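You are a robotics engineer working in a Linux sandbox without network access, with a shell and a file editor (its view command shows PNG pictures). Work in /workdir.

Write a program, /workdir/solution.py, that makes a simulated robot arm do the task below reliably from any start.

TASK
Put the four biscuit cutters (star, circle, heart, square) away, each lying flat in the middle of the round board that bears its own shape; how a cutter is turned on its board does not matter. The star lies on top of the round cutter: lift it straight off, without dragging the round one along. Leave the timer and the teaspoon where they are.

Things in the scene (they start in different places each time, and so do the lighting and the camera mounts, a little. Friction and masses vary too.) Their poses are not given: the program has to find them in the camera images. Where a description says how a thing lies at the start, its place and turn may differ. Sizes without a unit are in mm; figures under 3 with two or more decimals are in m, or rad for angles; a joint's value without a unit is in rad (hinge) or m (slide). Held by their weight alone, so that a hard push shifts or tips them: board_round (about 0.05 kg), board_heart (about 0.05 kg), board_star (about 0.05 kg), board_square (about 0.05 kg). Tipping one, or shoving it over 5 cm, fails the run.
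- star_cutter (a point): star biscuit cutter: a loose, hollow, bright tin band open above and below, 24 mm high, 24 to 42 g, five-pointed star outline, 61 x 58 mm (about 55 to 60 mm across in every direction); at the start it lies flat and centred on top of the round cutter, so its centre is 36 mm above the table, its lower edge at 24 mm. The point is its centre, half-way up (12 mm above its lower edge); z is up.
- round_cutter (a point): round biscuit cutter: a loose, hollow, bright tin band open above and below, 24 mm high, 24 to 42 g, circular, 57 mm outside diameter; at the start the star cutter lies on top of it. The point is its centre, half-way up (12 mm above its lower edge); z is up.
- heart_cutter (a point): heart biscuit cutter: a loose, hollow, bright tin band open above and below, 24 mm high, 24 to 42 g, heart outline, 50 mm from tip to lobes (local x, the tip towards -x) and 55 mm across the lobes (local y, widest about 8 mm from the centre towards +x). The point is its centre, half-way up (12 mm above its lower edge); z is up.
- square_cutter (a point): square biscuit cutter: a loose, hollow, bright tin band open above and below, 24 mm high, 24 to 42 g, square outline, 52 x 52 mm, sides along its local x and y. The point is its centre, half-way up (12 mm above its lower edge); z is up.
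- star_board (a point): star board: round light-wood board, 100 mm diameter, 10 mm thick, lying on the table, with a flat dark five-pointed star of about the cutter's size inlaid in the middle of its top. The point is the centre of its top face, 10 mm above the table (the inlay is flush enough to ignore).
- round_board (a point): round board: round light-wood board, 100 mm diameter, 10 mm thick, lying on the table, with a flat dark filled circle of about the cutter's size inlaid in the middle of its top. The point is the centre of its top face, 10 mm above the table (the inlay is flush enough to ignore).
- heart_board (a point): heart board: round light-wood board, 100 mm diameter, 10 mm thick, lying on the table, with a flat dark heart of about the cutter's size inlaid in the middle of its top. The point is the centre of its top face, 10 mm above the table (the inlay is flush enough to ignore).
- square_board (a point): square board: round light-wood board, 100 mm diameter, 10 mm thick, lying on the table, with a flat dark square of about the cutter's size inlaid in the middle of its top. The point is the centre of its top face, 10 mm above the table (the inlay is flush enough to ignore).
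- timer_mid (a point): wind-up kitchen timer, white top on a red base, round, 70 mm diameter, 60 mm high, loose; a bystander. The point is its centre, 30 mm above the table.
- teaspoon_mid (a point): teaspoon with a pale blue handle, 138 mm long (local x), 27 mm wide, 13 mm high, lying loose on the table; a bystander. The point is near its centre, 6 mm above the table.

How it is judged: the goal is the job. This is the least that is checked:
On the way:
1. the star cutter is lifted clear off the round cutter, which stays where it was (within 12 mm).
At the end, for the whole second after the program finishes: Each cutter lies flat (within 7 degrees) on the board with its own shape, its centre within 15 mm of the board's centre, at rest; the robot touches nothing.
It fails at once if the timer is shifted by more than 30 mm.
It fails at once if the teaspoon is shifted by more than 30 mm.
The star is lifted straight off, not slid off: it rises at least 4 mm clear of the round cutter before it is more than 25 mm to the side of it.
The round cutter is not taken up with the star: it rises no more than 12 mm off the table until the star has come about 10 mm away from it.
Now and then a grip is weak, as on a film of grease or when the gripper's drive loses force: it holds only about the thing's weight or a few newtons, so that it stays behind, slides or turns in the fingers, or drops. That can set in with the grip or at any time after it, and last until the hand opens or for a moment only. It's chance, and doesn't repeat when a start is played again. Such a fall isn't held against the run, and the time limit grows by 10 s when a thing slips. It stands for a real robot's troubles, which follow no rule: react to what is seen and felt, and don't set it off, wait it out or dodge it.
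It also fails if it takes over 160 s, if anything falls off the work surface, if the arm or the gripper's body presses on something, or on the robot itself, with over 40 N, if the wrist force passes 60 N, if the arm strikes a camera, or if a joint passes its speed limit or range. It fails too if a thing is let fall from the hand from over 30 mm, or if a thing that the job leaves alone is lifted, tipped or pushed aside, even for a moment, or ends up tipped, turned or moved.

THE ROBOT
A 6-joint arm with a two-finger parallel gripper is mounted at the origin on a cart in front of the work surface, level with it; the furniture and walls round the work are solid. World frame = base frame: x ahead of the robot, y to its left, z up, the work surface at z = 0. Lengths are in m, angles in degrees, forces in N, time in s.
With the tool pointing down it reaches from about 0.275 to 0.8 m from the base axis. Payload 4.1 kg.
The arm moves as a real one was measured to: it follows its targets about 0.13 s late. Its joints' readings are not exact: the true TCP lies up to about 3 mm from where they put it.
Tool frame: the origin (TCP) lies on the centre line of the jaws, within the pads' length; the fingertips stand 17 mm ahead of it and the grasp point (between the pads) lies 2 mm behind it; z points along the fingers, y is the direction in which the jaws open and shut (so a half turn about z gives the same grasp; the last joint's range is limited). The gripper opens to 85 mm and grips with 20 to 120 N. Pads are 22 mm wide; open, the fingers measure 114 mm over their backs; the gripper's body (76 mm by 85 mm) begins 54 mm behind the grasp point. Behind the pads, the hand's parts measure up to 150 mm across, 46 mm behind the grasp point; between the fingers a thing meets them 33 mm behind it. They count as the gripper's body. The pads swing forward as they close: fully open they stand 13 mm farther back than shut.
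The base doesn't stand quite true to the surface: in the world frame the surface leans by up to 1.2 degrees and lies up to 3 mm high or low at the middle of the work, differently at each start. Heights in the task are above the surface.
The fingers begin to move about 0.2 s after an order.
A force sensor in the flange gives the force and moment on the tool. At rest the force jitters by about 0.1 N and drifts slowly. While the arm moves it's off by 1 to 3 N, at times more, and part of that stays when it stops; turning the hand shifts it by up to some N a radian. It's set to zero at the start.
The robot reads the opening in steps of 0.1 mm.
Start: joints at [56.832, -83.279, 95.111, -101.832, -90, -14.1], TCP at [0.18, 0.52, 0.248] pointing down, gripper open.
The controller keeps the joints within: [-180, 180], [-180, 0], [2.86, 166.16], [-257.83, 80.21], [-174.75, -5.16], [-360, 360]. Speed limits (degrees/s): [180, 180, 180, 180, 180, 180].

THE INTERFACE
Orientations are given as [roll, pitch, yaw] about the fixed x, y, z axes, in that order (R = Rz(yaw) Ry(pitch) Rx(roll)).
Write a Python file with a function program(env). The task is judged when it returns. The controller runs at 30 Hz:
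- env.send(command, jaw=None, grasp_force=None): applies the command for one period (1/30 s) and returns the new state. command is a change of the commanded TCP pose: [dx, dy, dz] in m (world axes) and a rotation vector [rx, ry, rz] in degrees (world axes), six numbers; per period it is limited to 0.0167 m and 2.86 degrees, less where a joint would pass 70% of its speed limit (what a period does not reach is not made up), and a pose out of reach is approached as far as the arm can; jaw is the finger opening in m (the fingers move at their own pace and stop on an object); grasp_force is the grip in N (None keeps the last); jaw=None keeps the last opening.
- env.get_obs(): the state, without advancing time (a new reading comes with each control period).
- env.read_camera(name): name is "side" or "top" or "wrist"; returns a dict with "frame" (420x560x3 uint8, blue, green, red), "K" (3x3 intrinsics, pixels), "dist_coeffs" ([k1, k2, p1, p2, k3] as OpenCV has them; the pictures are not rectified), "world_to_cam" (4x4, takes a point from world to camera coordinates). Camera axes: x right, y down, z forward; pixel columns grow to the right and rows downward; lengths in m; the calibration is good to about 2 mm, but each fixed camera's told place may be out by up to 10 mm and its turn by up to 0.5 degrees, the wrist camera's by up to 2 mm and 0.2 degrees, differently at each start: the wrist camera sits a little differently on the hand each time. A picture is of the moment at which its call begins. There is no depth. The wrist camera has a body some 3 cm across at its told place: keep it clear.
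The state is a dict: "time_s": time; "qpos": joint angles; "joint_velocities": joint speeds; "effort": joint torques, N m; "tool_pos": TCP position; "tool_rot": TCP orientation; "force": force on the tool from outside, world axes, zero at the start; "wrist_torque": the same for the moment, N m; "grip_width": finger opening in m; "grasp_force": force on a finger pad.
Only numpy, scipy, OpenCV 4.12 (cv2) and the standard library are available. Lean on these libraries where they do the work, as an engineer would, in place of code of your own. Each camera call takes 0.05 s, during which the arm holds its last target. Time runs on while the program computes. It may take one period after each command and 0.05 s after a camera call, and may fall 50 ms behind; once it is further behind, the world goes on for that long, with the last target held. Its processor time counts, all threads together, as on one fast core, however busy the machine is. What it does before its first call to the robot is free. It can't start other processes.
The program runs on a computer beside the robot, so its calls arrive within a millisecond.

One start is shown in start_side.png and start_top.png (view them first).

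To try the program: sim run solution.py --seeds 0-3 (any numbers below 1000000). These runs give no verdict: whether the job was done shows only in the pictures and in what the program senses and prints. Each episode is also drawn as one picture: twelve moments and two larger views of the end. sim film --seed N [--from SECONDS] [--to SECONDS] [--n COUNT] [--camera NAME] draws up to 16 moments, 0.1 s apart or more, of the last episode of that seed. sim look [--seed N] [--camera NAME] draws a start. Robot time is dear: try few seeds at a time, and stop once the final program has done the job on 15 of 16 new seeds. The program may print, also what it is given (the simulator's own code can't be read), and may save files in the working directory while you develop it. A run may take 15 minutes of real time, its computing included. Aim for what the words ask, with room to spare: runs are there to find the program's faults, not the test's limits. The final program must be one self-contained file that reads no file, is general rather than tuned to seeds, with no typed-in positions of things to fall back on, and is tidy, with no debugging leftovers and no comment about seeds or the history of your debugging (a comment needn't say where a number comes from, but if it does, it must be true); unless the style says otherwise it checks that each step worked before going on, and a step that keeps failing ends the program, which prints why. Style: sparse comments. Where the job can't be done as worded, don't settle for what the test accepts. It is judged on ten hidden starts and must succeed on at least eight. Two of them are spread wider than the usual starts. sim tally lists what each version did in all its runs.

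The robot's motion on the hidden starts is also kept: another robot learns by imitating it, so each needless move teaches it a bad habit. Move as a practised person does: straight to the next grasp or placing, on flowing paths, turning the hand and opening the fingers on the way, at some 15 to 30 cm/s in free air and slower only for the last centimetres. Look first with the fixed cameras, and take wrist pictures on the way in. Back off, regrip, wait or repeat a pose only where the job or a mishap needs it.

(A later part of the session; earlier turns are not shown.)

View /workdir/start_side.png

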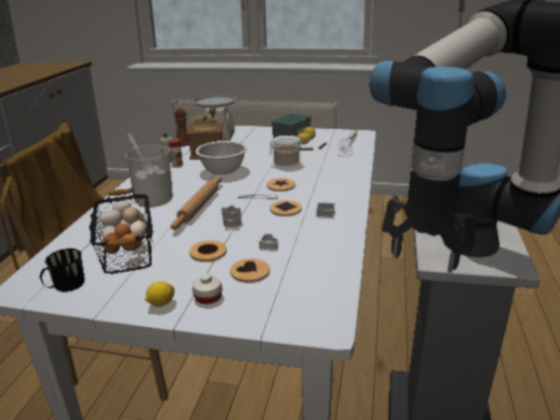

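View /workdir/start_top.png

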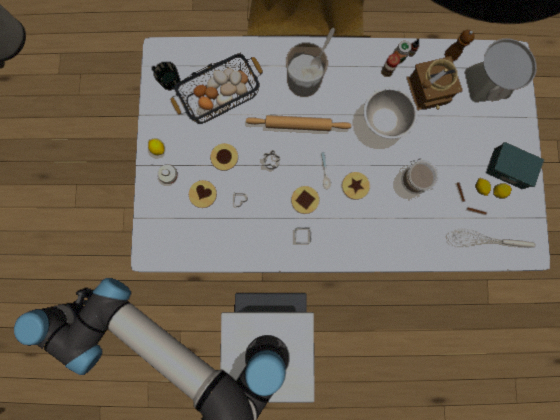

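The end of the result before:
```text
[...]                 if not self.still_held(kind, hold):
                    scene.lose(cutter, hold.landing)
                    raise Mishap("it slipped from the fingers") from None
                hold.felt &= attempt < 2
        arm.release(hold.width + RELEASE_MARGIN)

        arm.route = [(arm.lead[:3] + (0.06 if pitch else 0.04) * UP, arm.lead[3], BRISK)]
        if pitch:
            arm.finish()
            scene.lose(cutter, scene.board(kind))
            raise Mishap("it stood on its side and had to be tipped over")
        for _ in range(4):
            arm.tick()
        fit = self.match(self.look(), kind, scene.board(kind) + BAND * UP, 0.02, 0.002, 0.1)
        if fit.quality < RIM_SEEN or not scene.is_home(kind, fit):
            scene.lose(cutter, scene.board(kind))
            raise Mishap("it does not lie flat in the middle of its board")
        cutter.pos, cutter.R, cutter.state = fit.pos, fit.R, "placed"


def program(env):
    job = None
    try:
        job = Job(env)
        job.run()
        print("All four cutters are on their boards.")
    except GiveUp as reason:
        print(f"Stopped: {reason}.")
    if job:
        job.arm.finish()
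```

View /workdir/pics/e.png

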